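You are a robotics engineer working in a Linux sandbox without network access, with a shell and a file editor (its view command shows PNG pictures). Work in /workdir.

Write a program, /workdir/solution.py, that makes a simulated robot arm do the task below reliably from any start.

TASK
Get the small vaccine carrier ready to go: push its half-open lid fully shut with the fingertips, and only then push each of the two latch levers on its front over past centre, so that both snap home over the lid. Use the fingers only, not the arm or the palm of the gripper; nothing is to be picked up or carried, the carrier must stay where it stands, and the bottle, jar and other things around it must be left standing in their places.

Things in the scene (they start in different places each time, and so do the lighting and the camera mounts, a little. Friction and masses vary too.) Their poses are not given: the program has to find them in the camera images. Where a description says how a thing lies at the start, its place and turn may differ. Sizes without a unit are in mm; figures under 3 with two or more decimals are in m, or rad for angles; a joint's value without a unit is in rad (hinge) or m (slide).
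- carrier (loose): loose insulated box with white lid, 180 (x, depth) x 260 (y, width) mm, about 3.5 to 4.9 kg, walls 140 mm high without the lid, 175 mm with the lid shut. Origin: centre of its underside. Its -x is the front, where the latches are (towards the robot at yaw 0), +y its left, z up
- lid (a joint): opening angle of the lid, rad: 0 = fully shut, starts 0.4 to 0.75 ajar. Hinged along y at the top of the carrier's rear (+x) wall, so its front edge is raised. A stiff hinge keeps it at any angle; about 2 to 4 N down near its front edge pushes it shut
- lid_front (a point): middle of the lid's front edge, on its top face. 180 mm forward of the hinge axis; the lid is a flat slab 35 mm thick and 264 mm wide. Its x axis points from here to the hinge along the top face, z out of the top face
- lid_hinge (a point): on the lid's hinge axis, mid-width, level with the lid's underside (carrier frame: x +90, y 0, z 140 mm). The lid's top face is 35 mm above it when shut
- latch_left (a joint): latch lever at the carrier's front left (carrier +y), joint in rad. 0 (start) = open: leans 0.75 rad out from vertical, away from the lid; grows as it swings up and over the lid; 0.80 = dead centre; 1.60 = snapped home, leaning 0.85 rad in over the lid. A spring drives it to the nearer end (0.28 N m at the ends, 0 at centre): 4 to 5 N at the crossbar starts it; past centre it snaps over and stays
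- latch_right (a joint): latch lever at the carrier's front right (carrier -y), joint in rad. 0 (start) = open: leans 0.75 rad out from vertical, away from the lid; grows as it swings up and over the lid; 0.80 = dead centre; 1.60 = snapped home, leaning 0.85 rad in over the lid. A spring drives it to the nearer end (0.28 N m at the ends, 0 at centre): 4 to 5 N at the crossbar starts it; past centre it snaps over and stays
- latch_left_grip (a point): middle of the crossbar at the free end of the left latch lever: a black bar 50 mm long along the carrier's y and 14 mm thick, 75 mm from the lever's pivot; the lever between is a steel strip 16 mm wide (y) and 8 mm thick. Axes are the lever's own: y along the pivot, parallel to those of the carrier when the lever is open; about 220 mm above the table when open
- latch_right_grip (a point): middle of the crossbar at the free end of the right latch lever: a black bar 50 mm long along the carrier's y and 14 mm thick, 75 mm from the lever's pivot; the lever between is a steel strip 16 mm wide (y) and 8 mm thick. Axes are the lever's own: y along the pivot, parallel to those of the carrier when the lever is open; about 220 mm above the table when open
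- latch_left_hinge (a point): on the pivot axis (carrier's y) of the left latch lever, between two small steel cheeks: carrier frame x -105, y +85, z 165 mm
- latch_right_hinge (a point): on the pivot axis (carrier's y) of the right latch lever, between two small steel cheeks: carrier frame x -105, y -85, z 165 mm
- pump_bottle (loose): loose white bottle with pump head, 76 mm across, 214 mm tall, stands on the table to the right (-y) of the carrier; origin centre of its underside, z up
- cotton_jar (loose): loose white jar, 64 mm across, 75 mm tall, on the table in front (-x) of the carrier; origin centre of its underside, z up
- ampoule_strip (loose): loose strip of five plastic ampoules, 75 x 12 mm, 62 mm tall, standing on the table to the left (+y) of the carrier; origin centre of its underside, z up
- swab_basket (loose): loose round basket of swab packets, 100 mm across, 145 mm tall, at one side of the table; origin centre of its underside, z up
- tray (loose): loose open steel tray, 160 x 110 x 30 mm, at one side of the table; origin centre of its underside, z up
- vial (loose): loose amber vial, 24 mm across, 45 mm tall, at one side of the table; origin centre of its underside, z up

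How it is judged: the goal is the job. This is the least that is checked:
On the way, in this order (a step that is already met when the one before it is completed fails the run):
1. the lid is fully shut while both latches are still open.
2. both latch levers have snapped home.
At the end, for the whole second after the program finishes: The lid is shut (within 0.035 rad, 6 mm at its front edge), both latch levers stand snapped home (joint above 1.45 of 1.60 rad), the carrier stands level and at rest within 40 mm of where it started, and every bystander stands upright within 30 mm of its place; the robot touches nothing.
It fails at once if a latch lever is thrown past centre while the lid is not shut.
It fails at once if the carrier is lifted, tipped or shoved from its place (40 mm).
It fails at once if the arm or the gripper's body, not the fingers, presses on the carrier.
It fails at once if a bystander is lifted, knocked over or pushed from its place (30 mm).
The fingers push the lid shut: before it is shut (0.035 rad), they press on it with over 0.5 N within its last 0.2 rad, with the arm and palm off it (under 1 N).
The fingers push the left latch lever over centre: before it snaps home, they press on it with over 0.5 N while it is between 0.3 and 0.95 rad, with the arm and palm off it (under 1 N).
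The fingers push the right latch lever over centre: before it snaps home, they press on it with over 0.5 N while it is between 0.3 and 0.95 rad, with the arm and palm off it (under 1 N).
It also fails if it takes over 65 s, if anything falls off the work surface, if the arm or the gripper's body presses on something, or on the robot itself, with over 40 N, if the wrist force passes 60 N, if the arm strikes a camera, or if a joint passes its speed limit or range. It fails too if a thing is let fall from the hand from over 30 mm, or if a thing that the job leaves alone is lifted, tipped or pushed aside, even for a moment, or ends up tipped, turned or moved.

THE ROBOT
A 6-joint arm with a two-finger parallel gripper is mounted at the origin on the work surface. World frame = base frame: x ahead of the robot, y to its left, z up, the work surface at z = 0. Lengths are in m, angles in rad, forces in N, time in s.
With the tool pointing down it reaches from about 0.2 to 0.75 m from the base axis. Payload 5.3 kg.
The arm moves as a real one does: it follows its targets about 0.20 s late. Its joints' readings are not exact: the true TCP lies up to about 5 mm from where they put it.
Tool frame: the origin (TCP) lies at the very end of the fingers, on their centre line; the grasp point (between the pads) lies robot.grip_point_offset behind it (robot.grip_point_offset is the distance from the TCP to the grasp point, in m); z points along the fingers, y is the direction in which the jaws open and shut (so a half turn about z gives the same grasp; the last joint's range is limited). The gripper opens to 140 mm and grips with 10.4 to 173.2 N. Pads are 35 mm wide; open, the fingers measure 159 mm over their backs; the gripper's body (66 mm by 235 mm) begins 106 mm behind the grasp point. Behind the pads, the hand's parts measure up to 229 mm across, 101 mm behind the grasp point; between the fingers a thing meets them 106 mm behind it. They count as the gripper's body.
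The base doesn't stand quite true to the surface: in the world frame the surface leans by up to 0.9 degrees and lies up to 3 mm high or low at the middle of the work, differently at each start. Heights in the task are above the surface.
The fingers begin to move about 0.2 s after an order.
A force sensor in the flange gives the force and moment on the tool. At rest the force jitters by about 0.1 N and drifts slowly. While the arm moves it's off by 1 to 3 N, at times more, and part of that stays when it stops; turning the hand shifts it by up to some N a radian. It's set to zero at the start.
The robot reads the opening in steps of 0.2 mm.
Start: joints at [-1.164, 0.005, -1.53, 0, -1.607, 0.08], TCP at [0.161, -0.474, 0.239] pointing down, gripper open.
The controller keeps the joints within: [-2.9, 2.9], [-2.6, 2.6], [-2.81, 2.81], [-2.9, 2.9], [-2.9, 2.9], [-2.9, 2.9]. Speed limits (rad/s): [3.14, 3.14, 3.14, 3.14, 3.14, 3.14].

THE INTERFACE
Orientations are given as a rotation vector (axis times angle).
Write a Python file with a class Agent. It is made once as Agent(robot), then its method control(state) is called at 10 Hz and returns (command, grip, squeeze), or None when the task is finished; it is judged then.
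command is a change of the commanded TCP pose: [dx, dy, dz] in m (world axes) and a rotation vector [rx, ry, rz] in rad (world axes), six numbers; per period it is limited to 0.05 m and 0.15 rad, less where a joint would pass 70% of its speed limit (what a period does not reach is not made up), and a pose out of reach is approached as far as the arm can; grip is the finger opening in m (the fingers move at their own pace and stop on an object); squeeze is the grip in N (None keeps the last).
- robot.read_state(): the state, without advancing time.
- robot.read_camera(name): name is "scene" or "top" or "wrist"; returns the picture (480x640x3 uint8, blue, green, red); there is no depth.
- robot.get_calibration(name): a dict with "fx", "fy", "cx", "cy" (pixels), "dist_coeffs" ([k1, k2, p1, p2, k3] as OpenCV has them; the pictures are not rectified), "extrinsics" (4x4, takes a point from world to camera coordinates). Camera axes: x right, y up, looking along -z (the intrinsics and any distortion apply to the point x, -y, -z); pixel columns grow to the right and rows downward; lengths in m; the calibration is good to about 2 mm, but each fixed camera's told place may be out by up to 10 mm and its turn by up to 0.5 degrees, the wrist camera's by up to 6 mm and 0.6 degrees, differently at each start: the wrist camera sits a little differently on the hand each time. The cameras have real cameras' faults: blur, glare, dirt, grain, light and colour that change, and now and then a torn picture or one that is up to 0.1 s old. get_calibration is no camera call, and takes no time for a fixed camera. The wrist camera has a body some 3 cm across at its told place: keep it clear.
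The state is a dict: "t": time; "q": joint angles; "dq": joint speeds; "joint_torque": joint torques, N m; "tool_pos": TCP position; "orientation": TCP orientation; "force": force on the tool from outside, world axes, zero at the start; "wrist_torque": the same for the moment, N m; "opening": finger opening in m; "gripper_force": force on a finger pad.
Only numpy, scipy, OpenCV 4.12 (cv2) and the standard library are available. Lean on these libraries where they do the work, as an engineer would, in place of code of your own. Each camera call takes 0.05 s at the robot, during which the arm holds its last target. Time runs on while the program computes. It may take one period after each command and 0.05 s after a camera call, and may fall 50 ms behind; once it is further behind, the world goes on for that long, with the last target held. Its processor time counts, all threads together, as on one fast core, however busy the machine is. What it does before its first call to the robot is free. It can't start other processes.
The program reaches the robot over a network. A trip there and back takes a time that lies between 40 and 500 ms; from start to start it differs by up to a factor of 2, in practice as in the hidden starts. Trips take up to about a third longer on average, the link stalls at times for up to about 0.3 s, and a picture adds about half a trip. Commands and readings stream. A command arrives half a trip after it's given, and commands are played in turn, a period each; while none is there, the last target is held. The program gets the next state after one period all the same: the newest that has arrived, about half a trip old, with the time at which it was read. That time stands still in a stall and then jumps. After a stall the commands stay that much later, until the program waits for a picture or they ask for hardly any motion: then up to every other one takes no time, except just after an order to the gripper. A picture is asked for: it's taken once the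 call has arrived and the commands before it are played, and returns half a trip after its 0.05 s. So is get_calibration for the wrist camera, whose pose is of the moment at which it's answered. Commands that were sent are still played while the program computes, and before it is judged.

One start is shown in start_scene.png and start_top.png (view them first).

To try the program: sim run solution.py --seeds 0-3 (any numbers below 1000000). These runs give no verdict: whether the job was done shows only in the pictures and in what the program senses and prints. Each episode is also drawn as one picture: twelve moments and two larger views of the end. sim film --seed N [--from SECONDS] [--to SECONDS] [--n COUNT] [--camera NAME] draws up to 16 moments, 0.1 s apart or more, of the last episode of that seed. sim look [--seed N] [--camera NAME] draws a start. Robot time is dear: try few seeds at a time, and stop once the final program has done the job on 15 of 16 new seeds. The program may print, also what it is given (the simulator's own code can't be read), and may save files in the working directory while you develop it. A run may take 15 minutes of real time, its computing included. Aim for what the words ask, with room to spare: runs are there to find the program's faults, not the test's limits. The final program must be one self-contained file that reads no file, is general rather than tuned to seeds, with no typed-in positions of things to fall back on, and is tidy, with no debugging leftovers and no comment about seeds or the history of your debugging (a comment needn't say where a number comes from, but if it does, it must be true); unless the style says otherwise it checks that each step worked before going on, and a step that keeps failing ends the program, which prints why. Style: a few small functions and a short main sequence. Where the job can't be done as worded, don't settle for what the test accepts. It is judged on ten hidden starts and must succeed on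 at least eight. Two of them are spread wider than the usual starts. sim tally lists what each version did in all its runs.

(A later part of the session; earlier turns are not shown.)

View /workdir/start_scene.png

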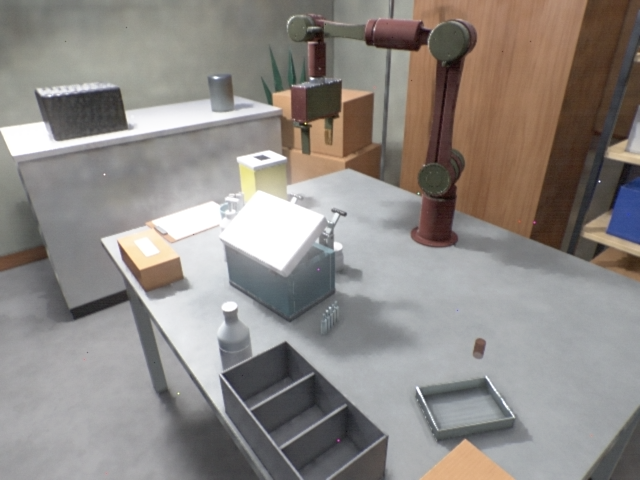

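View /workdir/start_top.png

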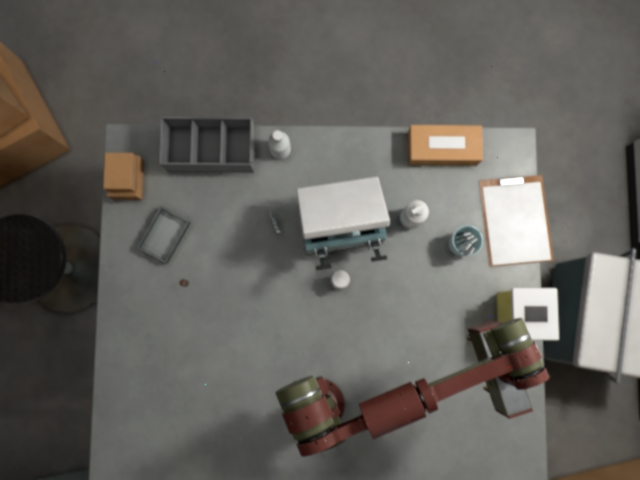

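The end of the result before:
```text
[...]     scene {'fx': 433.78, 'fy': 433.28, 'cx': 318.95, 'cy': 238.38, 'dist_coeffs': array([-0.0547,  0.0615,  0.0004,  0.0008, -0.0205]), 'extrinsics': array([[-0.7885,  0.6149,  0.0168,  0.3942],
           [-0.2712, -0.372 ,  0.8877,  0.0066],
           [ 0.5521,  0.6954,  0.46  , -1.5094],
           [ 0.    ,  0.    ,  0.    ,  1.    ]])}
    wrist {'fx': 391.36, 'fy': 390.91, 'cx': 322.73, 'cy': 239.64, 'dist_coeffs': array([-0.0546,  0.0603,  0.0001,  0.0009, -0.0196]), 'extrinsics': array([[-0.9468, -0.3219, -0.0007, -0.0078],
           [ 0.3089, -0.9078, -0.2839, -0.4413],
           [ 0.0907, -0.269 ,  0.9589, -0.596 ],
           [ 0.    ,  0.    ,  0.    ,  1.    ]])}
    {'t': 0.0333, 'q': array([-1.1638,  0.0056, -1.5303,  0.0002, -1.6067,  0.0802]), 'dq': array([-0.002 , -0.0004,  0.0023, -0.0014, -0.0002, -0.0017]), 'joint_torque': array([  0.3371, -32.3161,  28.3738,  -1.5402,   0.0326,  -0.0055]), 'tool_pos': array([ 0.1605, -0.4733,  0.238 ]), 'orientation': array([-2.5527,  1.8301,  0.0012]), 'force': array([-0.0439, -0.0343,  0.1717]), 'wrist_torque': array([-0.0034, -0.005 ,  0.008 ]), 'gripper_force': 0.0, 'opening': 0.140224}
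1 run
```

```bash
cd /workdir; python3 -c "
import numpy as np
from scipy.spatial.transform import Rotation as R
np.set_printoptions(precision=4,suppress=True)
Rt=R.from_rotvec([-2.5527,1.8301,0.0012]).as_matrix();print(Rt)
E=np.array([[-0.9468, -0.3219, -0.0007, -0.0078],[ 0.3089, -0.9078, -0.2839, -0.4413],[ 0.0907, -0.269 ,  0.9589, -0.596 ],[0,0,0,1]])
C=np.linalg.inv(E);print(C);print(Rt.T@(C[:3,3]-[0.1605, -0.4733,  0.238]),Rt.T@C[:3,:3])
E=np.array([[-0.02  , -0.9998, -0.0066,  0.0343],[ 0.993 , -0.0206,  0.1165, -0.5382],[-0.1166, -0.0043,  0.9932, -2.0399],[0,0,0,1]]);C=np.linalg.inv(E);print(C)
for u,v in((336,238),(362,278),(305,274),(310,295)):
  d=C[:3,:3]@[(u-319)/612,-(v-246)/611,-1];print(C[:3,3]+d*(0.22-C[2,3])/d[2])
E=np.array([[-0.7885,  0.6149,  0.0168,  0.3942],[-0.2712, -0.372 ,  0.8877,  0.0066],[ 0.5521,  0.6954,  0.46  , -1.5094],[0,0,0,1]]);print(np.linalg.inv(E))
"
```

```text
[[ 0.321  -0.9471 -0.0002]
 [-0.9471 -0.321   0.001 ]
 [-0.001  -0.0001 -1.    ]]
[[-0.9467  0.3088  0.0907  0.183 ]
 [-0.3219 -0.9077 -0.269  -0.5634]
 [-0.0008 -0.2839  0.9588  0.4462]
 [ 0.      0.      0.      1.    ]]
[ 0.0923  0.0076 -0.2083] [[ 0.001   0.9591  0.2829]
 [ 1.     -0.0011  0.0003]
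 [ 0.0007  0.2829 -0.9591]]
[[-0.02    0.993  -0.1166  0.2972]
 [-0.9998 -0.0206 -0.0042  0.0146]
 [-0.0067  0.1165  0.9931  2.0888]
 [ 0.      0.      0.      1.    ]]
[ 0.5404 -0.0303  0.22  ]
[ 0.4154 -0.1068  0.22  ]
[0.4312 0.0671 0.22  ]
[0.3667 0.0529 0.22  ]
[[-0.7884 -0.2712  0.5521  1.1459]
 [ 0.6148 -0.372   0.6954  0.8097]
 [ 0.0168  0.8878  0.4601  0.682 ]
 [ 0.      0.      0.      1.    ]]
```

```bash
cd /workdir; for s in $(seq 7 42); do p=$(sim look --seed $s --camera top | cut -d' ' -f2); mv $p data/top_$s.png; done; for s in 1 2 3 4 5 6; do cp pics/look_$((2*s-1)).png data/top_$s.png; done
python3 -c "
import cv2,numpy as np
J=[cv2.resize(cv2.imread(f'data/top_{i}.png')[130:330,230:450],None,fx=1.3,fy=1.3,interpolation=cv2.INTER_CUBIC) for i in range(1,43)]
cv2.imwrite('a.png',np.vstack([np.hstack(J[i:i+7]) for i in range(0,42,7)]))
"
```

View /workdir/a.png

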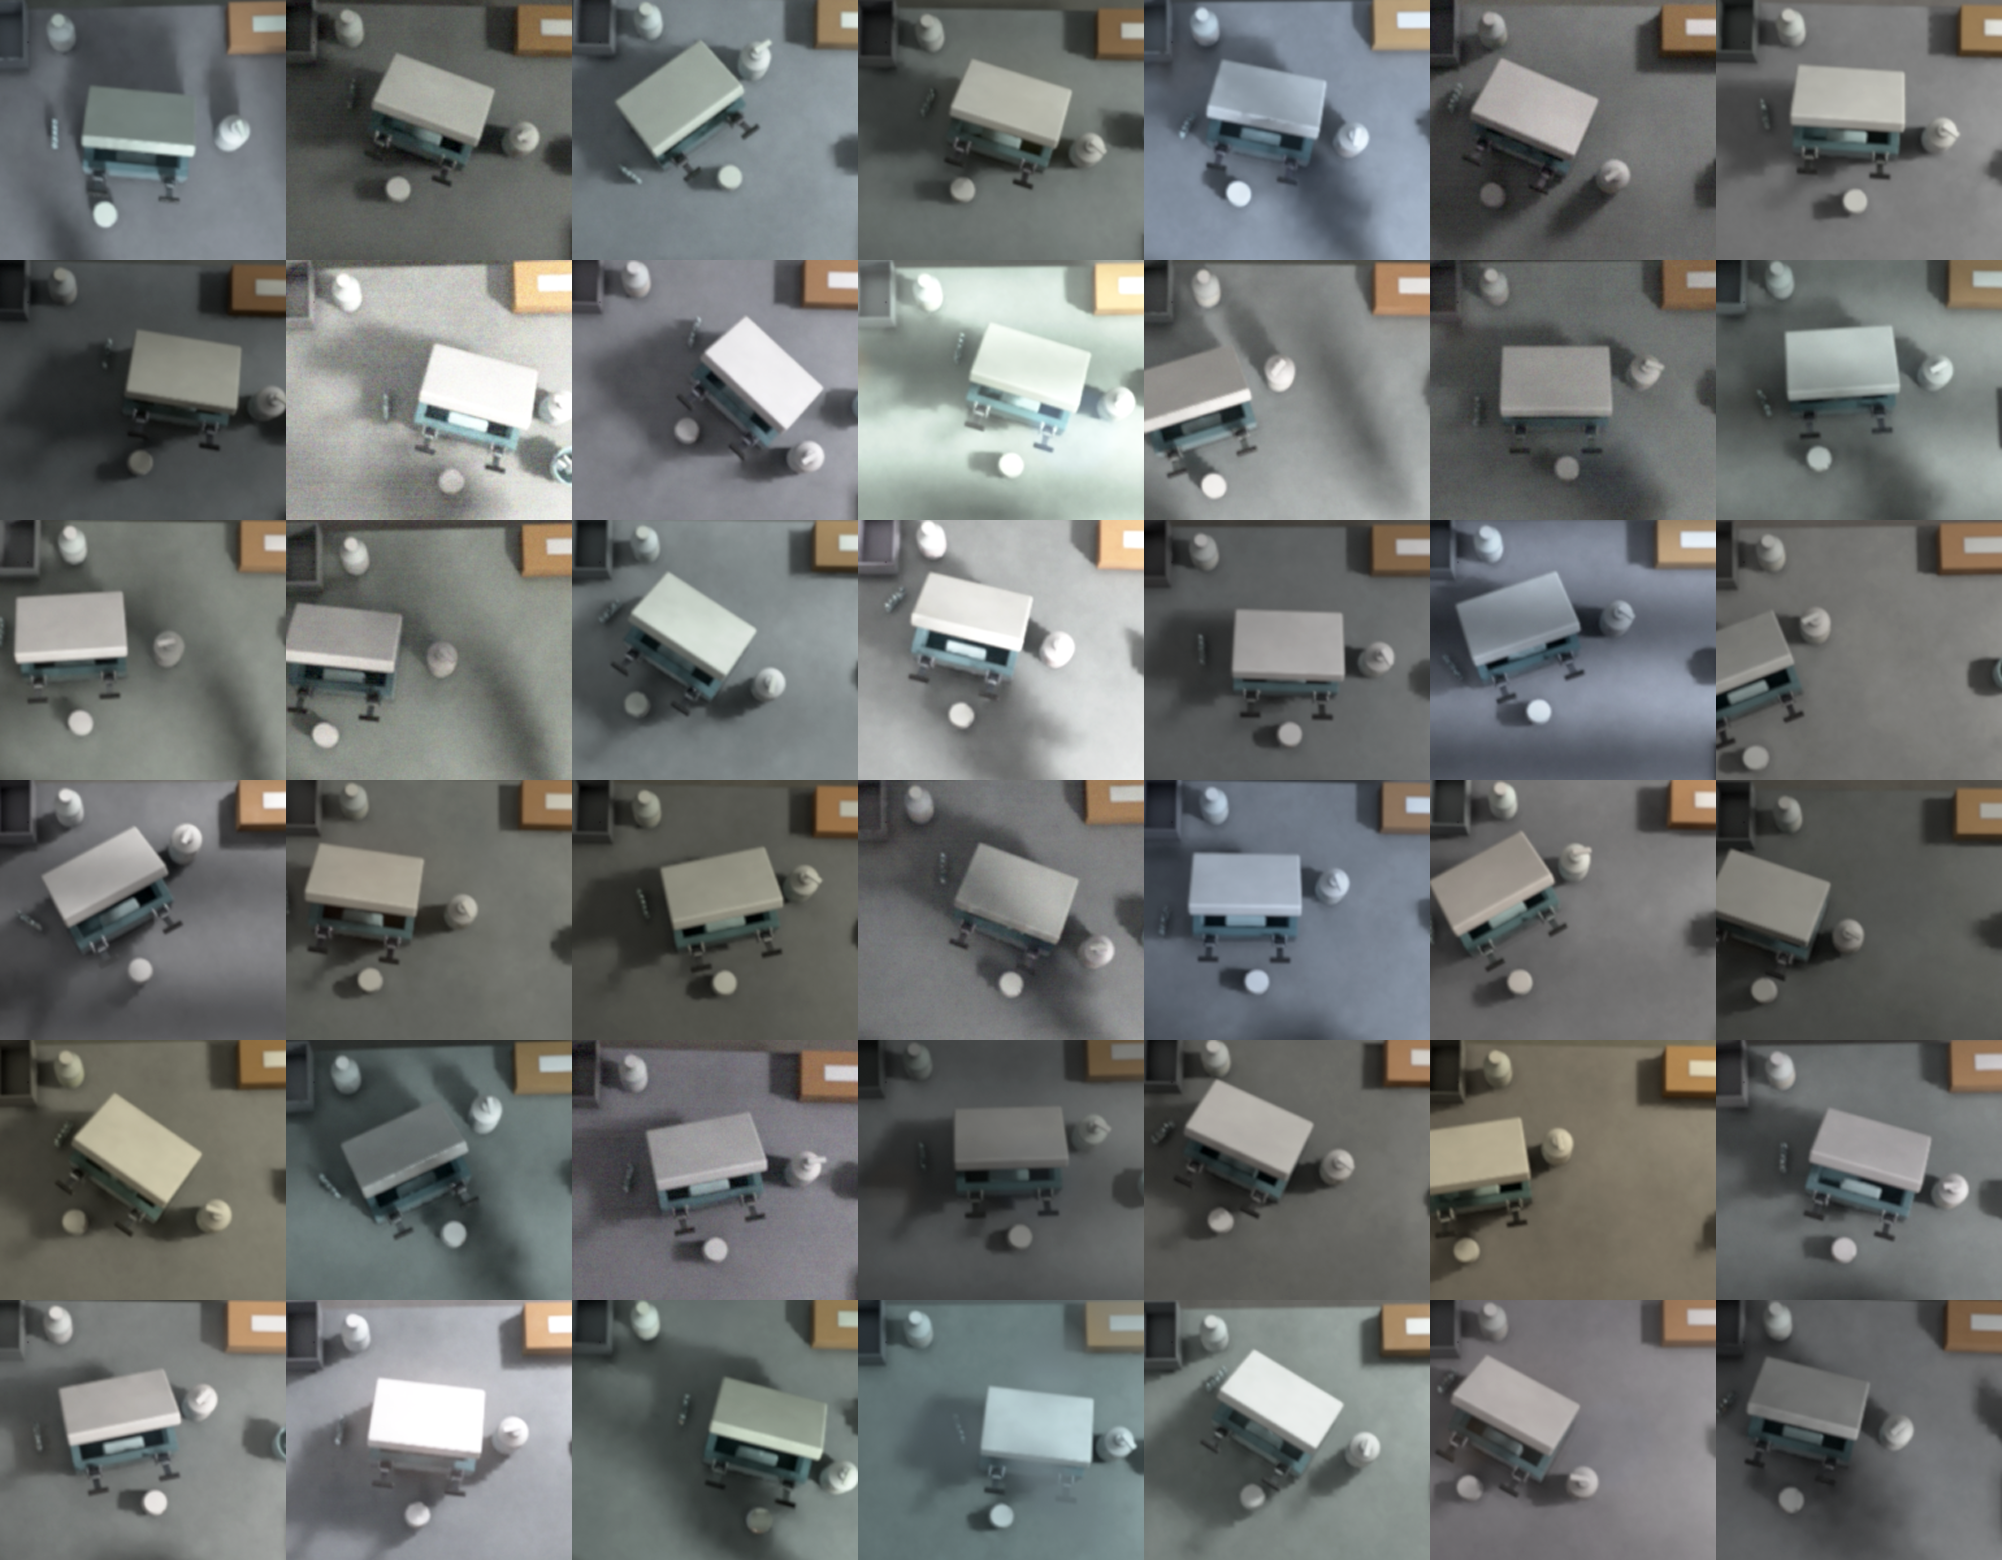

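```bash
cd /workdir; cat > dev/vis.py <<'E'
import cv2
import numpy as np
from scipy.optimize import differential_evolution

HINGE = np.array([0.090, 0.0, 0.140])
LID_LEN, LID_HALF, LID_THICK = 0.180, 0.132, 0.035
PIVOT_X, PIVOT_Y, PIVOT_Z, LEVER = -0.105, 0.085, 0.165, 0.075
LEAN_OPEN, LEAN_HOME = -0.75, 0.85

def crossbar(side, lean):
    return np.array([PIVOT_X + LEVER * np.sin(lean), side * PIVOT_Y, PIVOT_Z + LEVER * np.cos(lean)])

def edge(a, b, across, count, on_lid, signed):
    """rows: bright xyz, dark xyz, on_lid, signed"""
    p = np.linspace(a, b, count)
    return np.c_[p + across, p - across, np.tile([on_lid, signed], (count, 1))]

def bar_probes(side, lean, gap):
    c, half = crossbar(side, lean), np.array([0, 0.019, 0])
    out=[]
    for s in (-1,1):
        off=np.array([s*(0.007+gap),0,0])/2
        out.append(edge(c+off-half,c+off+half,off,4,0,1))
    return np.vstack(out)

def model(gap,n=6):
    L,H,T=LID_LEN,LID_HALF,LID_THICK
    m=0.012
    return np.vstack([
      edge([0,-H+m,T],[0,H-m,T],[gap,0,0],n+2,1,0),
      edge([-m,H,T],[-L+m,H,T],[0,gap,0],n,1,0),
      edge([-m,-H,T],[-L+m,-H,T],[0,gap,0],n,1,0),
      edge([-L,-H+m,0],[-L,H-m,0],[gap,0,gap/2],n+4,1,1),
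      bar_probes(1,LEAN_OPEN,gap),bar_probes(-1,LEAN_OPEN,gap)]).astype(np.float32)

def pixels(cal,poses,pr):
    x,y,yaw,lid=poses.astype(np.float32)[:,:,None]
    P=pr[:,:6].reshape(-1,3).T; on=np.repeat(pr[:,6],2)
    c,s=np.cos(lid*on),np.sin(lid*on)
    px=c*P[0]+s*P[2]+on*0.09; pz=c*P[2]-s*P[0]+on*0.14
    c,s=np.cos(yaw),np.sin(yaw)
    W=np.stack([x+c*px-s*P[1],y+s*px+c*P[1],pz])
    E=cal['extrinsics'].astype(np.float32)
    C=np.tensordot(E[:3,:3],W,1)+E[:3,3,None,None]
    u,v=-C[0]/C[2],C[1]/C[2]
    k1,k2,_,_,k3=map(float,cal['dist_coeffs']); r=u*u+v*v
    d=1+r*(k1+r*(k2+r*k3))
    return cal['fx']*u*d+cal['cx'],cal['fy']*v*d+cal['cy']

def score(img,cal,poses,pr):
    u,v=pixels(cal,poses,pr)
    S=cv2.remap(img,u,v,cv2.INTER_LINEAR,borderMode=cv2.BORDER_REPLICATE)
    d=S[:,0::2]-S[:,1::2]
    d=np.where(pr[:,7]>0,d,abs(d))
    return (d/(abs(d)+0.12)).mean(1)
def prep(im,sig=1.0):
    return np.log(cv2.GaussianBlur(cv2.cvtColor(im,cv2.COLOR_BGR2GRAY).astype(np.float32),(0,0),sig)+10)
def refine(img,cal,g,span,pr):
    r=differential_evolution(lambda p:-score(img,cal,p,pr),list(zip(g-span,g+span)),vectorized=True,updating='deferred',popsize=25,maxiter=40,polish=False,seed=0,tol=0.002)
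    return r.x,-r.fun
def search(im,cal):
    img=prep(im);pr=model(0.011,4)
    G=np.mgrid[0.3:0.8:0.012,-0.4:0.4:0.012,-1.2:1.21:0.12,0.45:0.71:0.25].reshape(4,-1)
    s=np.concatenate([score(img,cal,g,pr) for g in np.array_split(G,200,1)])
    out=[]
    for k in range(4):
        g=G[:,s.argmax()];out.append(refine(img,cal,g,np.array([.025,.025,.15,.25]),model(0.006))+(s.max(),))
        s[np.hypot(G[0]-g[0],G[1]-g[1])<0.05]=-1
    return sorted(out,key=lambda o:-o[1])
def draw(im,cal,p,pr,z=1):
    u,v=pixels(cal,np.array(p)[:,None],pr)
    for i in range(0,u.shape[1],2):
        cv2.line(im,(int(u[0,i]*z),int(v[0,i]*z)),(int(u[0,i+1]*z),int(v[0,i+1]*z)),(0,0,255),1)
    return im
if __name__=='__main__':
    import time
    np.set_printoptions(precision=3,suppress=True)
    cal={'fx': 612.07, 'fy': 611.29, 'cx': 318.97, 'cy': 246.06, 'dist_coeffs': np.zeros(5), 'extrinsics': np.array([[-0.02  , -0.9998, -0.0066,  0.0343],[ 0.993 , -0.0206,  0.1165, -0.5382],[-0.1166, -0.0043,  0.9932, -2.0399],[0,0,0,1.]])}
    J=[]
    for i in range(1,43):
        im=cv2.imread(f'data/top_{i}.png');t=time.process_time();o=search(im,cal);t=time.process_time()-t
        print(i,o[0][0],np.array([k[1] for k in o]),np.array([k[2] for k in o]),round(t,2))
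        im=draw(cv2.resize(im,None,fx=2,fy=2),cal,o[0][0],model(.006),2)
        u,v=pixels(cal,o[0][0][:,None],model(.006));u=int(u.mean()*2);v=int(v.mean()*2)
        J.append(im[v-130:v+130,u-140:u+140])
    cv2.imwrite('a.png',np.vstack([np.hstack(J[i:i+7]) for i in range(0,42,7)]))
E
OMP_NUM_THREADS=1 python3 dev/vis.py
```

View /workdir/a.png

```text
1 [ 0.568 -0.035 -0.133  0.583] [0.622 0.355 0.324 0.321] [0.582 0.437 0.379 0.37 ] 0.51
2 [ 0.62  -0.048 -0.38   0.664] [0.707 0.462 0.428 0.4  ] [0.668 0.469 0.461 0.48 ] 0.48
3 [0.639 0.034 0.612 0.438] [0.789 0.402 0.348 0.333] [0.767 0.429 0.414 0.398] 0.49
4 [ 0.611 -0.061 -0.335  0.675] [0.699 0.41  0.41  0.394] [0.723 0.462 0.441 0.416] 0.48
5 [ 0.615  0.009 -0.229  0.703] [0.73  0.416 0.364 0.353] [0.677 0.387 0.459 0.405] 0.49
6 [ 0.604  0.056 -0.431  0.643] [0.747 0.452 0.401 0.399] [0.678 0.463 0.431 0.424] 0.52
7 [ 0.618 -0.018 -0.097  0.683] [0.737 0.406 0.376 0.373] [0.655 0.455 0.427 0.438] 0.5
8 [ 0.596 -0.139 -0.179  0.515] [0.77  0.459 0.403 0.366] [0.707 0.436 0.429 0.441] 0.52
9 [ 0.549 -0.154 -0.288  0.681] [0.701 0.39  0.357 0.354] [0.676 0.41  0.411 0.396] 0.49
10 [ 0.588 -0.14  -0.783  0.718] [0.738 0.475 0.442 0.406] [0.624 0.52  0.442 0.482] 0.48
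11 [ 0.602 -0.108 -0.333  0.578] [0.607 0.337 0.314 0.303] [0.592 0.423 0.396 0.361] 0.46
12 [0.551 0.183 0.282 0.66 ] [0.701 0.449 0.405 0.324] [0.718 0.41  0.467 0.397] 0.47
13 [ 0.579 -0.002 -0.024  0.444] [0.795 0.419 0.374 0.367] [0.772 0.414 0.446 0.382] 0.49
14 [ 0.621 -0.002  0.049  0.475] [0.8   0.428 0.427 0.379] [0.695 0.446 0.489 0.461] 0.5
15 [0.611 0.13  0.038 0.497] [0.825 0.412 0.411 0.335] [0.812 0.395 0.444 0.401] 0.52
16 [ 0.573  0.165 -0.136  0.687] [0.804 0.483 0.417 0.388] [0.791 0.47  0.453 0.436] 0.48
17 [ 0.604  0.023 -0.61   0.781] [0.74  0.535 0.436 0.432] [0.711 0.503 0.483 0.44 ] 0.52
18 [ 0.632  0.03  -0.267  0.72 ] [0.725 0.463 0.395 0.293] [0.706 0.447 0.423 0.411] 0.49
19 [ 0.566 -0.045 -0.056  0.47 ] [0.792 0.437 0.403 0.382] [0.67  0.402 0.41  0.474] 0.53
20 [0.631 0.084 0.309 0.504] [0.782 0.494 0.428 0.387] [0.641 0.556 0.472 0.479] 0.49
21 [0.529 0.25  0.351 0.709] [0.776 0.649 0.56  0.399] [0.767 0.524 0.46  0.464] 0.52
22 [0.623 0.037 0.474 0.718] [0.702 0.419 0.416 0.351] [0.643 0.517 0.481 0.445] 0.51
23 [ 0.616  0.113 -0.172  0.697] [0.754 0.415 0.397 0.393] [0.578 0.488 0.429 0.463] 0.48
24 [ 0.6   -0.062  0.183  0.541] [0.779 0.43  0.412 0.401] [0.665 0.466 0.448 0.415] 0.55
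25 [ 0.6   -0.078 -0.389  0.408] [0.758 0.415 0.366 0.351] [0.759 0.439 0.433 0.442] 0.51
26 [ 0.607  0.056 -0.038  0.639] [0.773 0.456 0.431 0.376] [0.645 0.428 0.463 0.378] 0.51
27 [0.618 0.142 0.484 0.596] [0.759 0.508 0.455 0.37 ] [0.734 0.537 0.417 0.429] 0.52
28 [ 0.59   0.183 -0.355  0.53 ] [0.754 0.473 0.44  0.391] [0.707 0.495 0.445 0.444] 0.51
29 [ 0.602 -0.018 -0.637  0.538] [0.766 0.425 0.414 0.396] [0.729 0.436 0.437 0.445] 0.5
30 [0.597 0.006 0.418 0.651] [0.673 0.42  0.379 0.344] [0.618 0.487 0.439 0.425] 0.49
31 [ 0.59  -0.024  0.169  0.657] [0.743 0.402 0.355 0.345] [0.643 0.435 0.433 0.426] 0.5
32 [ 0.618 -0.064 -0.001  0.665] [0.71  0.423 0.399 0.331] [0.649 0.523 0.431 0.438] 0.48
33 [ 0.646  0.056 -0.459  0.738] [0.756 0.469 0.464 0.407] [0.757 0.514 0.472 0.468] 0.46
34 [0.586 0.197 0.125 0.506] [0.756 0.48  0.477 0.369] [0.74  0.412 0.468 0.419] 0.52
35 [ 0.584 -0.063 -0.315  0.742] [0.751 0.376 0.375 0.345] [0.633 0.433 0.444 0.42 ] 0.5
36 [0.593 0.01  0.175 0.722] [0.778 0.39  0.39  0.323] [0.574 0.386 0.389 0.414] 0.52
37 [ 0.582 -0.036 -0.136  0.577] [0.669 0.394 0.312 0.296] [0.603 0.383 0.354 0.342] 0.51
38 [ 0.562 -0.165 -0.286  0.718] [0.774 0.38  0.367 0.349] [0.758 0.428 0.424 0.413] 0.52
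39 [ 0.564 -0.129 -0.14   0.471] [0.661 0.376 0.33  0.323] [0.683 0.378 0.375 0.38 ] 0.48
40 [ 0.612 -0.014 -0.588  0.808] [0.711 0.512 0.422 0.383] [0.72  0.536 0.406 0.419] 0.48
41 [ 0.602  0.107 -0.525  0.737] [0.728 0.475 0.404 0.345] [0.629 0.44  0.433 0.382] 0.49
42 [ 0.619  0.081 -0.272  0.688] [0.726 0.442 0.407 0.405] [0.637 0.453 0.426 0.464] 0.45
```

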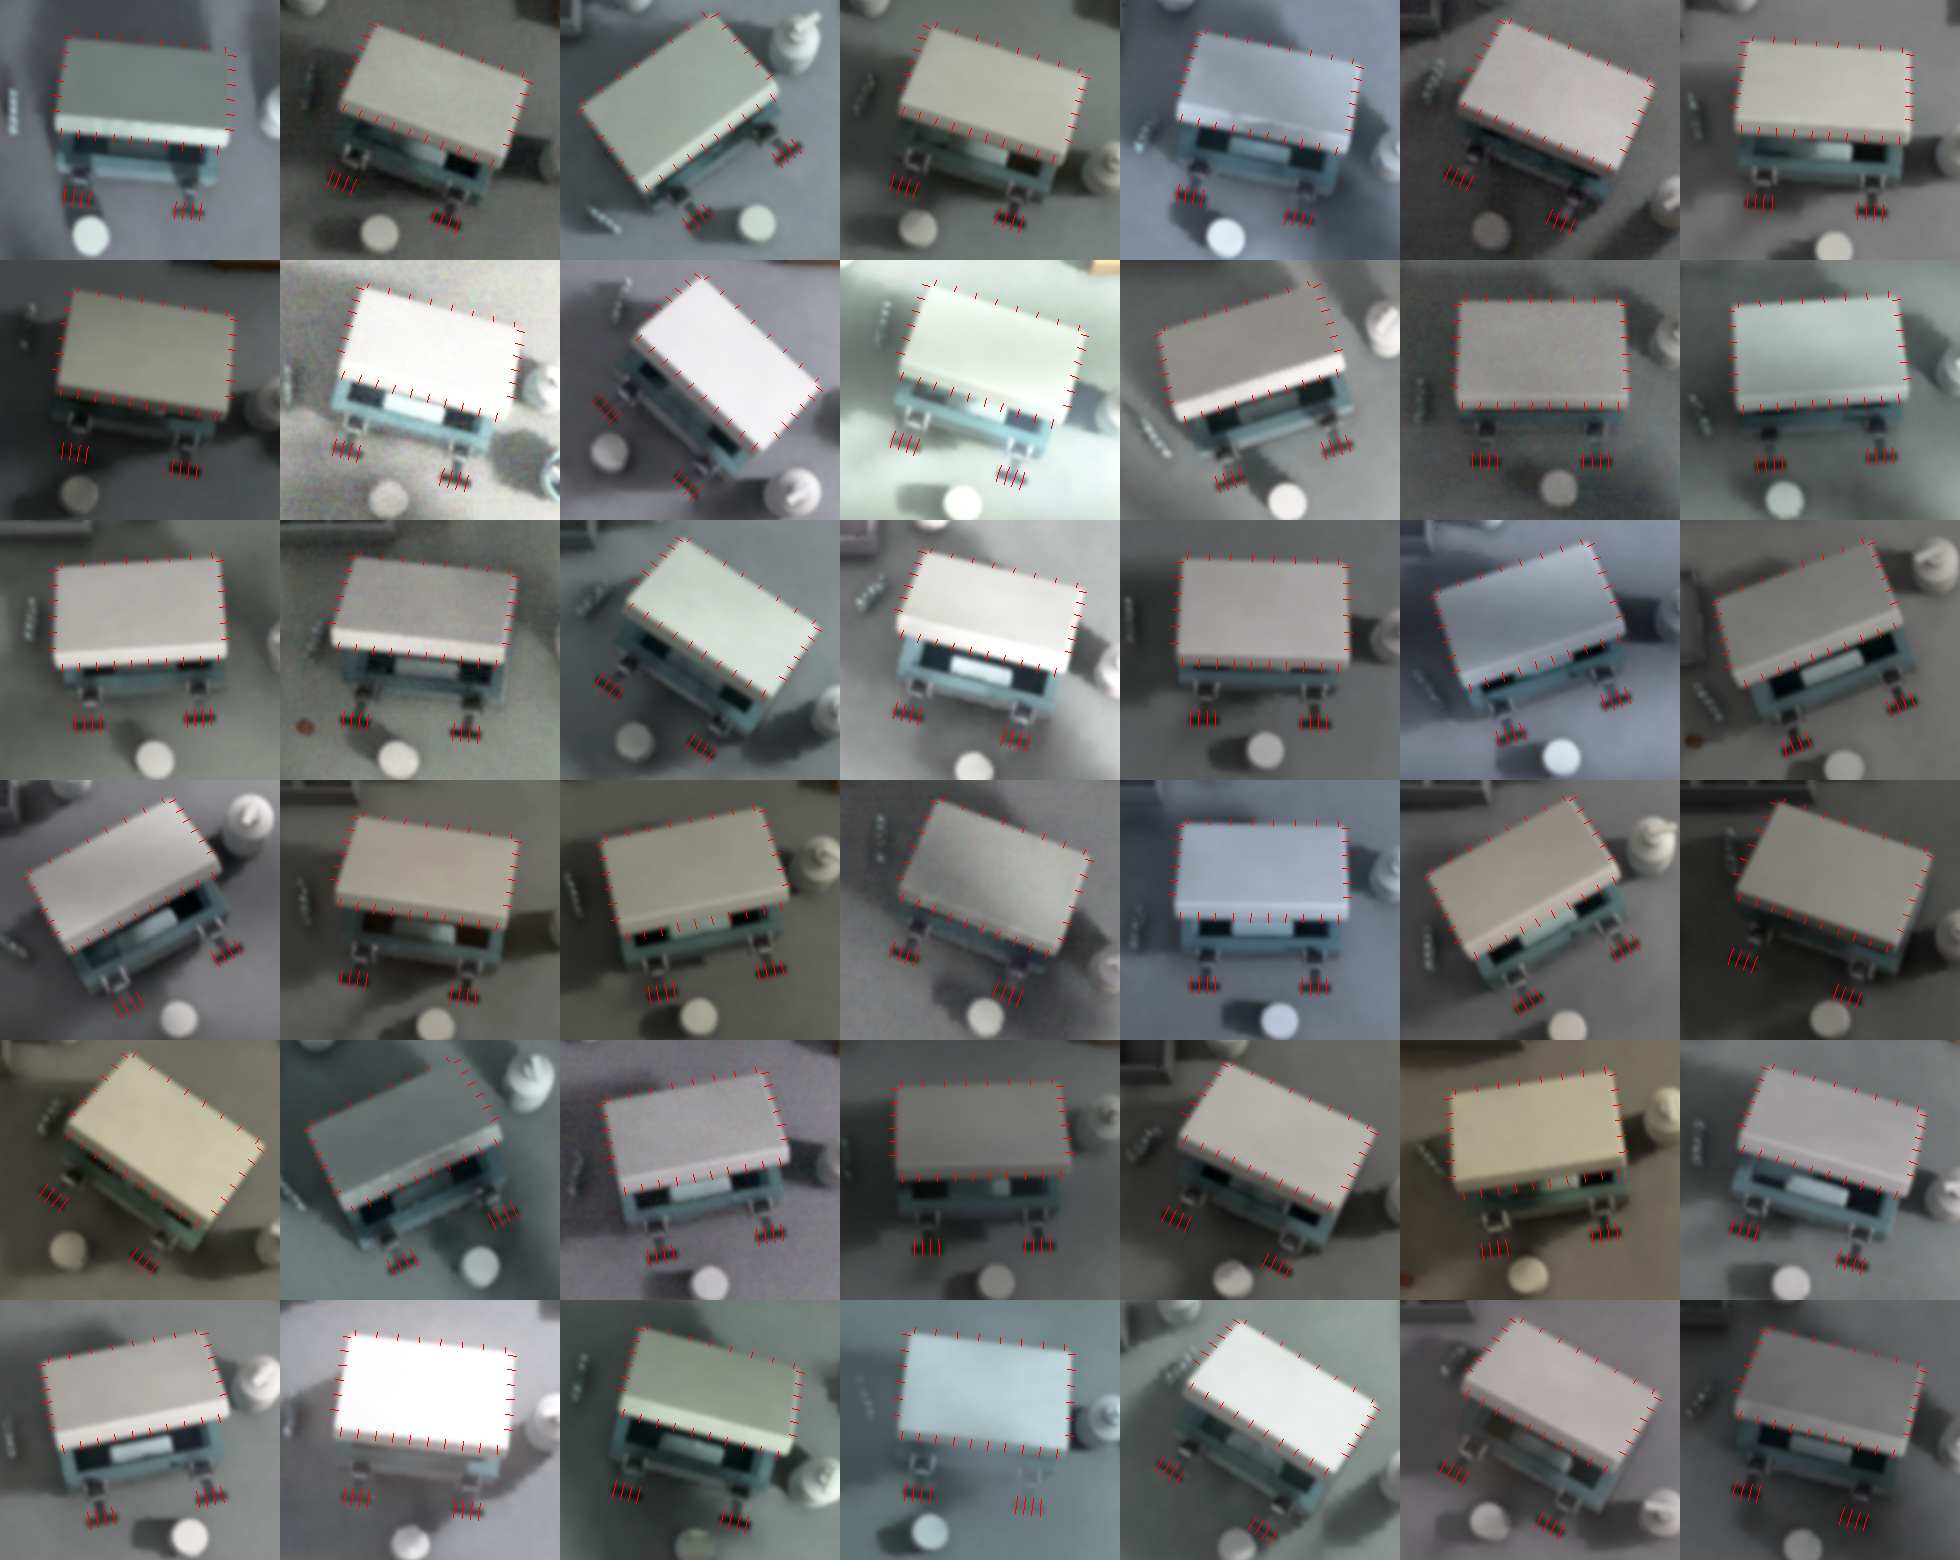

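```bash
cd /workdir; cat > solution.py <<'E'
"""Shut the vaccine carrier's lid, then snap both latches, with the closed fingertips.

The carrier's pose is (x, y, yaw, lid angle). It is found by fitting an edge model of the
lid and the latch crossbars to the top camera's picture, and refined with the wrist camera.
"""
import cv2
import numpy as np
from scipy.optimize import differential_evolution
from scipy.spatial.transform import Rotation

# The carrier, in its own frame (m, rad).
HINGE_X, HINGE_Z = 0.090, 0.140
LID_LENGTH, LID_HALF_WIDTH, LID_THICKNESS = 0.180, 0.132, 0.035
LID_TOP = HINGE_Z + LID_THICKNESS
PIVOT_X, PIVOT_Y, PIVOT_Z, LEVER = -0.105, 0.085, 0.165, 0.075
LEAN_OPEN, LEAN_HOME, BAR_RADIUS = -0.75, 0.85, 0.007
SIDES = {"left": 1, "right": -1}

# The hand and its moves.
PERIOD = 0.1
FINGER_HALF_WIDTH = 0.0175
VIEW = (-0.07, 0.0, 0.40)       # TCP in the carrier's frame for wrist pictures
LID_ARM = 0.160                 # from the hinge to where the lid is pushed
HEIGHT_DOUBT = 0.012            # how far the shut lid may be from its nominal height
SEATED_FORCE, BLOCKED_FORCE = 9.0, 25.0
FAST, PUSH, CREEP, TURN = 0.30, 0.06, 0.004, 0.9    # m/s, m/s, m/s, rad/s
GOOD_FIT = 0.45
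TRIES = 3


class Failure(Exception):
    """A step could not be done."""


# ---------------------------------------------------------------- vision
# A probe is a pair of points on either side of an edge, as a row of
# (first xyz, second xyz, 1 if in the lid's frame, 1 if the first must be the brighter).

def edge_probes(start, end, across, count, on_lid, signed):
    points = np.linspace(start, end, count)
    return np.c_[points + across, points - across, np.tile([on_lid, signed], (count, 1))]


def bar_probes(side, lean, gap):
    """Probes from either side of a black crossbar to its middle."""
    middle = np.array([PIVOT_X + LEVER * np.sin(lean), side * PIVOT_Y, PIVOT_Z + LEVER * np.cos(lean)])
    half = np.array([0, 0.019, 0])
    offsets = np.outer([-1, 1], [(BAR_RADIUS + gap) / 2, 0, 0])
    return np.vstack([edge_probes(middle + o - half, middle + o + half, o, 4, 0, 1) for o in offsets])


def lid_probes(gap, ajar):
    """Probes on the lid's outline from above, which takes in its front face when ajar."""
    x0, x1, y, top = -0.012, 0.012 - LID_LENGTH, LID_HALF_WIDTH, LID_THICKNESS
    front = 0 if ajar else top
    return np.vstack([
        edge_probes([0, 0.012 - y, top], [0, y - 0.012, top], [gap, 0, 0], 8, 1, 0),
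        edge_probes([x0, y, top], [x1, y, top], [0, gap, 0], 6, 1, 0),
        edge_probes([x0, -y, top], [x1, -y, top], [0, gap, 0], 6, 1, 0),
        edge_probes([-LID_LENGTH, 0.012 - y, front], [-LID_LENGTH, y - 0.012, front],
                    [gap, 0, gap / 2 * ajar], 10, 1, ajar)])


def carrier_probes(gap, ajar, leans=(LEAN_OPEN, LEAN_OPEN)):
    bars = [bar_probes(side, lean, gap) for side, lean in zip(SIDES.values(), leans)]
    return np.vstack([lid_probes(gap, ajar), *bars])


def project(calibration, poses, probes):
    """Pixel columns and rows (pose by point) of the probes, for poses of shape (4, n)."""
    x, y, yaw, lid = np.float32(poses)[:, :, None]
    px, py, pz = np.float32(probes[:, :6]).reshape(-1, 3).T
    on_lid = np.repeat(np.float32(probes[:, 6]), 2)
    c, s = np.cos(lid * on_lid), np.sin(lid * on_lid)
    px, pz = c * px + s * pz + on_lid * HINGE_X, c * pz - s * px + on_lid * HINGE_Z
    c, s = np.cos(yaw), np.sin(yaw)
    world = np.stack([x + c * px - s * py, y + s * px + c * py, pz])
    extrinsics = np.float32(calibration["extrinsics"])
    camera = np.tensordot(extrinsics[:3, :3], world, 1) + extrinsics[:3, 3, None, None]
    u, v = -camera[0] / camera[2], camera[1] / camera[2]
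    k1, k2, _, _, k3 = np.float32(calibration["dist_coeffs"])
    r2 = u * u + v * v
    radial = 1 + r2 * (k1 + r2 * (k2 + r2 * k3))
    return (np.float32(calibration["fx"] * u * radial + calibration["cx"]),
            np.float32(calibration["fy"] * v * radial + calibration["cy"]))


def take_view(robot, name):
    """A smoothed log-brightness picture and its calibration."""
    grey = np.float32(cv2.cvtColor(robot.read_camera(name), cv2.COLOR_BGR2GRAY))
    return np.log(cv2.GaussianBlur(grey, (0, 0), 1.0) + 10), robot.get_calibration(name)


def match(view, poses, probes):
    """Mean saturated contrast across the probes, at most 1, for each pose."""
    picture, calibration = view
    values = cv2.remap(picture, *project(calibration, poses, probes), cv2.INTER_LINEAR,
                       borderMode=cv2.BORDER_REPLICATE)
    step = values[:, 0::2] - values[:, 1::2]
    step = np.where(probes[:, 7] > 0, step, abs(step))
    return (step / (abs(step) + 0.12)).mean(axis=1)


def refine(view, pose, span, probes):
    """The best pose within span of the given one, and its match."""
    result = differential_evolution(
        lambda poses: -match(view, poses, probes), np.c_[pose - span, pose + span], popsize=30,
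        maxiter=60, tol=0.002, polish=False, vectorized=True, updating="deferred", seed=0)
    return result.x, -result.fun


def search(view):
    """The carrier with its lid ajar, anywhere the arm can work on it."""
    grid = np.mgrid[0.3:0.85:0.012, -0.45:0.45:0.012, -1.32:1.33:0.12, 0.45:0.71:0.25].reshape(4, -1)
    probes = carrier_probes(0.011, True)
    scores = np.concatenate([match(view, part, probes) for part in np.array_split(grid, 200, axis=1)])
    return refine(view, grid[:, scores.argmax()], [0.025, 0.025, 0.15, 0.25], carrier_probes(0.006, True))


def fit_close(view, pose, span, ajar):
    """Fit a wrist picture: wide probes to catch the edges, then narrow ones to pin them."""
    pose, _ = refine(view, pose, span, carrier_probes(0.008, ajar))
    return refine(view, pose, [0.01, 0.01, 0.05, min(span[3], 0.1)], carrier_probes(0.003, ajar))


# ---------------------------------------------------------------- motion

def to_world(pose, points):
    return Rotation.from_euler("z", pose[2]).apply(points) + [pose[0], pose[1], 0]


def pointing_down(yaw):
    return Rotation.from_euler("xz", [np.pi, yaw])


class Arm:
    """Moves as generators that yield one command per period."""

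    def __init__(self, state):
        self.state = state
        self.adopt_measured_pose()
        self.tare()

    def adopt_measured_pose(self):
        self.position = np.array(self.state["tool_pos"])
        self.rotation = Rotation.from_rotvec(self.state["orientation"])

    def tare(self):
        self.force_zero = np.array(self.state["force"])

    def force(self):
        return self.state["force"] - self.force_zero

    def step(self, shift=(0, 0, 0), turn=(0, 0, 0)):
        self.position = self.position + shift
        self.rotation = Rotation.from_rotvec(turn) * self.rotation
        yield np.r_[shift, turn]

    def follow(self, points, speed, rotation=None, guarded=False):
        """Run through the points, easing in and out. False if a guarded move is blocked."""
        path = np.vstack([self.position, points])
        along = np.r_[0, np.cumsum(np.linalg.norm(np.diff(path, axis=0), axis=1))]
        turn = np.zeros(3) if rotation is None else (rotation * self.rotation.inv()).as_rotvec()
        steps = int(max(along[-1] / speed, np.linalg.norm(turn) / TURN) / PERIOD) + 1
        shares = np.convolve(np.full(steps, 1 / steps), np.full(3, 1 / 3))
        for share, done in zip(shares, np.cumsum(shares)):
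            if guarded and np.linalg.norm(self.force()) > BLOCKED_FORCE:
                return False
            target = [np.interp(done * along[-1], along, axis) for axis in path.T]
            yield from self.step(target - self.position, share * turn)
        return True

    def settle(self):
        """Hold until the arm is at rest at its target, or has plainly stopped short of it."""
        start = self.state["t"]
        while self.state["t"] - start < 2.0:
            yield from self.step()
            near = np.linalg.norm(self.state["tool_pos"] - self.position) < 0.003
            if near and np.abs(self.state["dq"]).max() < 0.015:
                return

    def go(self, points, rotation=None):
        """Move through free space, and make sure of having arrived."""
        for _ in range(TRIES):
            yield from self.follow(points, FAST, rotation)
            yield from self.settle()
            self.adopt_measured_pose()
            points = points[-1:]
            if np.linalg.norm(self.position - points[0]) < 0.004:
                self.tare()
                return
        raise Failure(f"the arm cannot reach {np.round(points[0], 3)}")


# ---------------------------------------------------------------- the steps

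def find_carrier(robot):
    for _ in range(TRIES):
        pose, fit = search(take_view(robot, "top"))
        if fit > GOOD_FIT:
            return pose
    raise Failure("the top camera does not show the carrier")


def go_to_view(arm, pose):
    """Rise straight up, then cross to where the wrist camera sees the whole carrier."""
    yield from arm.go([np.r_[arm.position[:2], VIEW[2] - 0.03], to_world(pose, VIEW)], pointing_down(pose[2]))


def look_closely(robot, pose, span, ajar):
    for _ in range(TRIES):
        seen, fit = fit_close(take_view(robot, "wrist"), pose, span, ajar)
        print("fit", pose, seen, fit)
        if fit > GOOD_FIT:
            return seen
    raise Failure("the wrist camera does not show the carrier as expected")


def push_lid(arm, pose):
    """Follow the lid's arc down and press it home. The height at which it seats, or None."""
    angles = np.linspace(min(pose[3] + 0.2, 0.95), HEIGHT_DOUBT / LID_ARM, 8)
    arc = Rotation.from_euler("y", angles[:, None]).apply([-LID_ARM, 0, LID_THICKNESS])
    arc = to_world(pose, arc + [HINGE_X + FINGER_HALF_WIDTH, 0, HINGE_Z])
    yield from arm.go(arc[:1], pointing_down(pose[2]))
    height = None
    if (yield from arm.follow(arc[1:], PUSH, guarded=True)):
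        yield from arm.settle()
        while arm.force()[2] < SEATED_FORCE and arm.position[2] > LID_TOP - HEIGHT_DOUBT - 0.006:
            yield from arm.step([0, 0, -CREEP * PERIOD])
        if arm.force()[2] >= SEATED_FORCE:
            height = arm.state["tool_pos"][2]
    yield from arm.follow([arm.position + [0, 0, 0.02]], PUSH)
    return height


def shut_lid(robot, arm, pose):
    """The carrier's pose with the lid shut, and how much higher than nominal the lid felt."""
    for _ in range(TRIES):
        height = yield from push_lid(arm, pose)
        yield from go_to_view(arm, pose)
        if height is not None and abs(height - LID_TOP) < HEIGHT_DOUBT:
            seen = look_closely(robot, np.r_[pose[:3], 0], [0.02, 0.02, 0.08, 0.2], False)
            print("height", height)
            if seen[3] < 0.1:
                return seen, height - LID_TOP
    raise Failure("the lid does not shut")


def push_latch(arm, pose, rise, side, extra):
    """Come down ahead of the crossbar, push up along its arc, then level past dead centre."""
    face = [(-0.182, 0.270), (-0.182, 0.172), (-0.144, 0.210), (-0.085 + extra, 0.210), (-0.105, 0.270)]
    above, low, risen, over, clear = to_world(
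        pose, [(x - FINGER_HALF_WIDTH, side * PIVOT_Y, z + rise) for x, z in face])
    yield from arm.go([above], pointing_down(pose[2]))
    if (yield from arm.follow([low], 2 * PUSH, guarded=True)):
        yield from arm.follow([risen, over], PUSH, guarded=True)
        yield from arm.follow([clear], 2 * PUSH)


def open_latches(robot, pose):
    """Names of the latches whose crossbar is not seen lying home over the lid."""
    view = take_view(robot, "wrist")
    fits = {name: refine(view, pose, [0.004, 0.004, 0.005, 0], bar_probes(side, LEAN_HOME, 0.005))[1]
            for name, side in SIDES.items()}
    print("latches", fits)
    return [name for name, fit in fits.items() if fit < GOOD_FIT]


def snap_latches(robot, arm, pose, rise):
    names = list(SIDES)
    for attempt in range(TRIES):
        for name in names:
            yield from push_latch(arm, pose, rise, SIDES[name], 0.005 * attempt)
        yield from go_to_view(arm, pose)
        names = open_latches(robot, pose) and open_latches(robot, pose)
        if not names:
            return
    raise Failure(f"latch not home: {', '.join(names)}")


def job(robot, arm):
    pose = find_carrier(robot)
    yield from go_to_view(arm, pose)
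    pose = look_closely(robot, pose, [0.04, 0.04, 0.15, 0.25], True)
    pose, rise = yield from shut_lid(robot, arm, pose)
    yield from snap_latches(robot, arm, pose, rise)
    print("Done: the lid is shut and both latches are home.")


class Agent:
    def __init__(self, robot):
        self.robot = robot
        self.arm = self.commands = None

    def control(self, state):
        if self.arm is None:
            self.arm = Arm(state)
            self.commands = job(self.robot, self.arm)
        self.arm.state = state
        try:
            return next(self.commands), 0.0, 20.0
        except StopIteration:
            return None
        except Failure as reason:
            print(f"Stopped: {reason}.")
            return None
E
cat > dev/tail.py <<'E'

import pickle, time
np.set_printoptions(precision=4,suppress=True)
class _R:
    def __init__(s,r): s.r=r; s.pics=[]; s.t=0
    def read_camera(s,n):
        im=s.r.read_camera(n); s.pics.append([n,im,None,s.t]); return im
    def get_calibration(s,n):
        c=s.r.get_calibration(n); s.pics[-1][2]=c; return c
_A=Agent
class Agent(_A):
    def __init__(s,r):
        super().__init__(_R(r)); s.log=[]; s.name=f'data/run_{time.time_ns()}.pkl'
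    def control(s,st):
        s.robot.t=st['t']
        out=super().control(st)
        s.log.append(np.r_[st['t'],st['tool_pos'],s.arm.position,st['force'],st['q'],np.abs(st['dq']).max(),st['opening']])
        if out is None:
            pickle.dump((s.robot.pics,np.array(s.log)),open('/workdir/'+s.name,'wb')); print(s.name)
        return out
E
cat > dev/run.sh <<'E'
cd /workdir; cat solution.py dev/tail.py > dev/logged.py; sim run dev/logged.py --seeds $1
E
sh dev/run.sh 1
```

```text
seed 1: ran (28.64 s, 0.56 s of it while the program computed)
  peaks (forces smoothed over 0.04 s; joint_speed as a share of its limit): {'wrist_N': 15.08, 'joint_speed': 0.28}
  printed:
    fit [ 0.568  -0.0355 -0.1331  0.5806] [ 0.5724 -0.0451 -0.0968  0.6297] 0.6007153391838074
    fit [ 0.5724 -0.0451 -0.0968  0.    ] [ 0.5716 -0.0486 -0.1003 -0.0394] 0.7330853939056396
    height 0.1709648711799621
    latches {'left': np.float64(0.8502375483512878), 'right': np.float64(0.8385411500930786)}
    Done: the lid is shut and both latches are home.
    data/run_1799217628700625861.pkl
seed 1 drawn, picture: /workdir/pics/film_2_1.png
1 run
```

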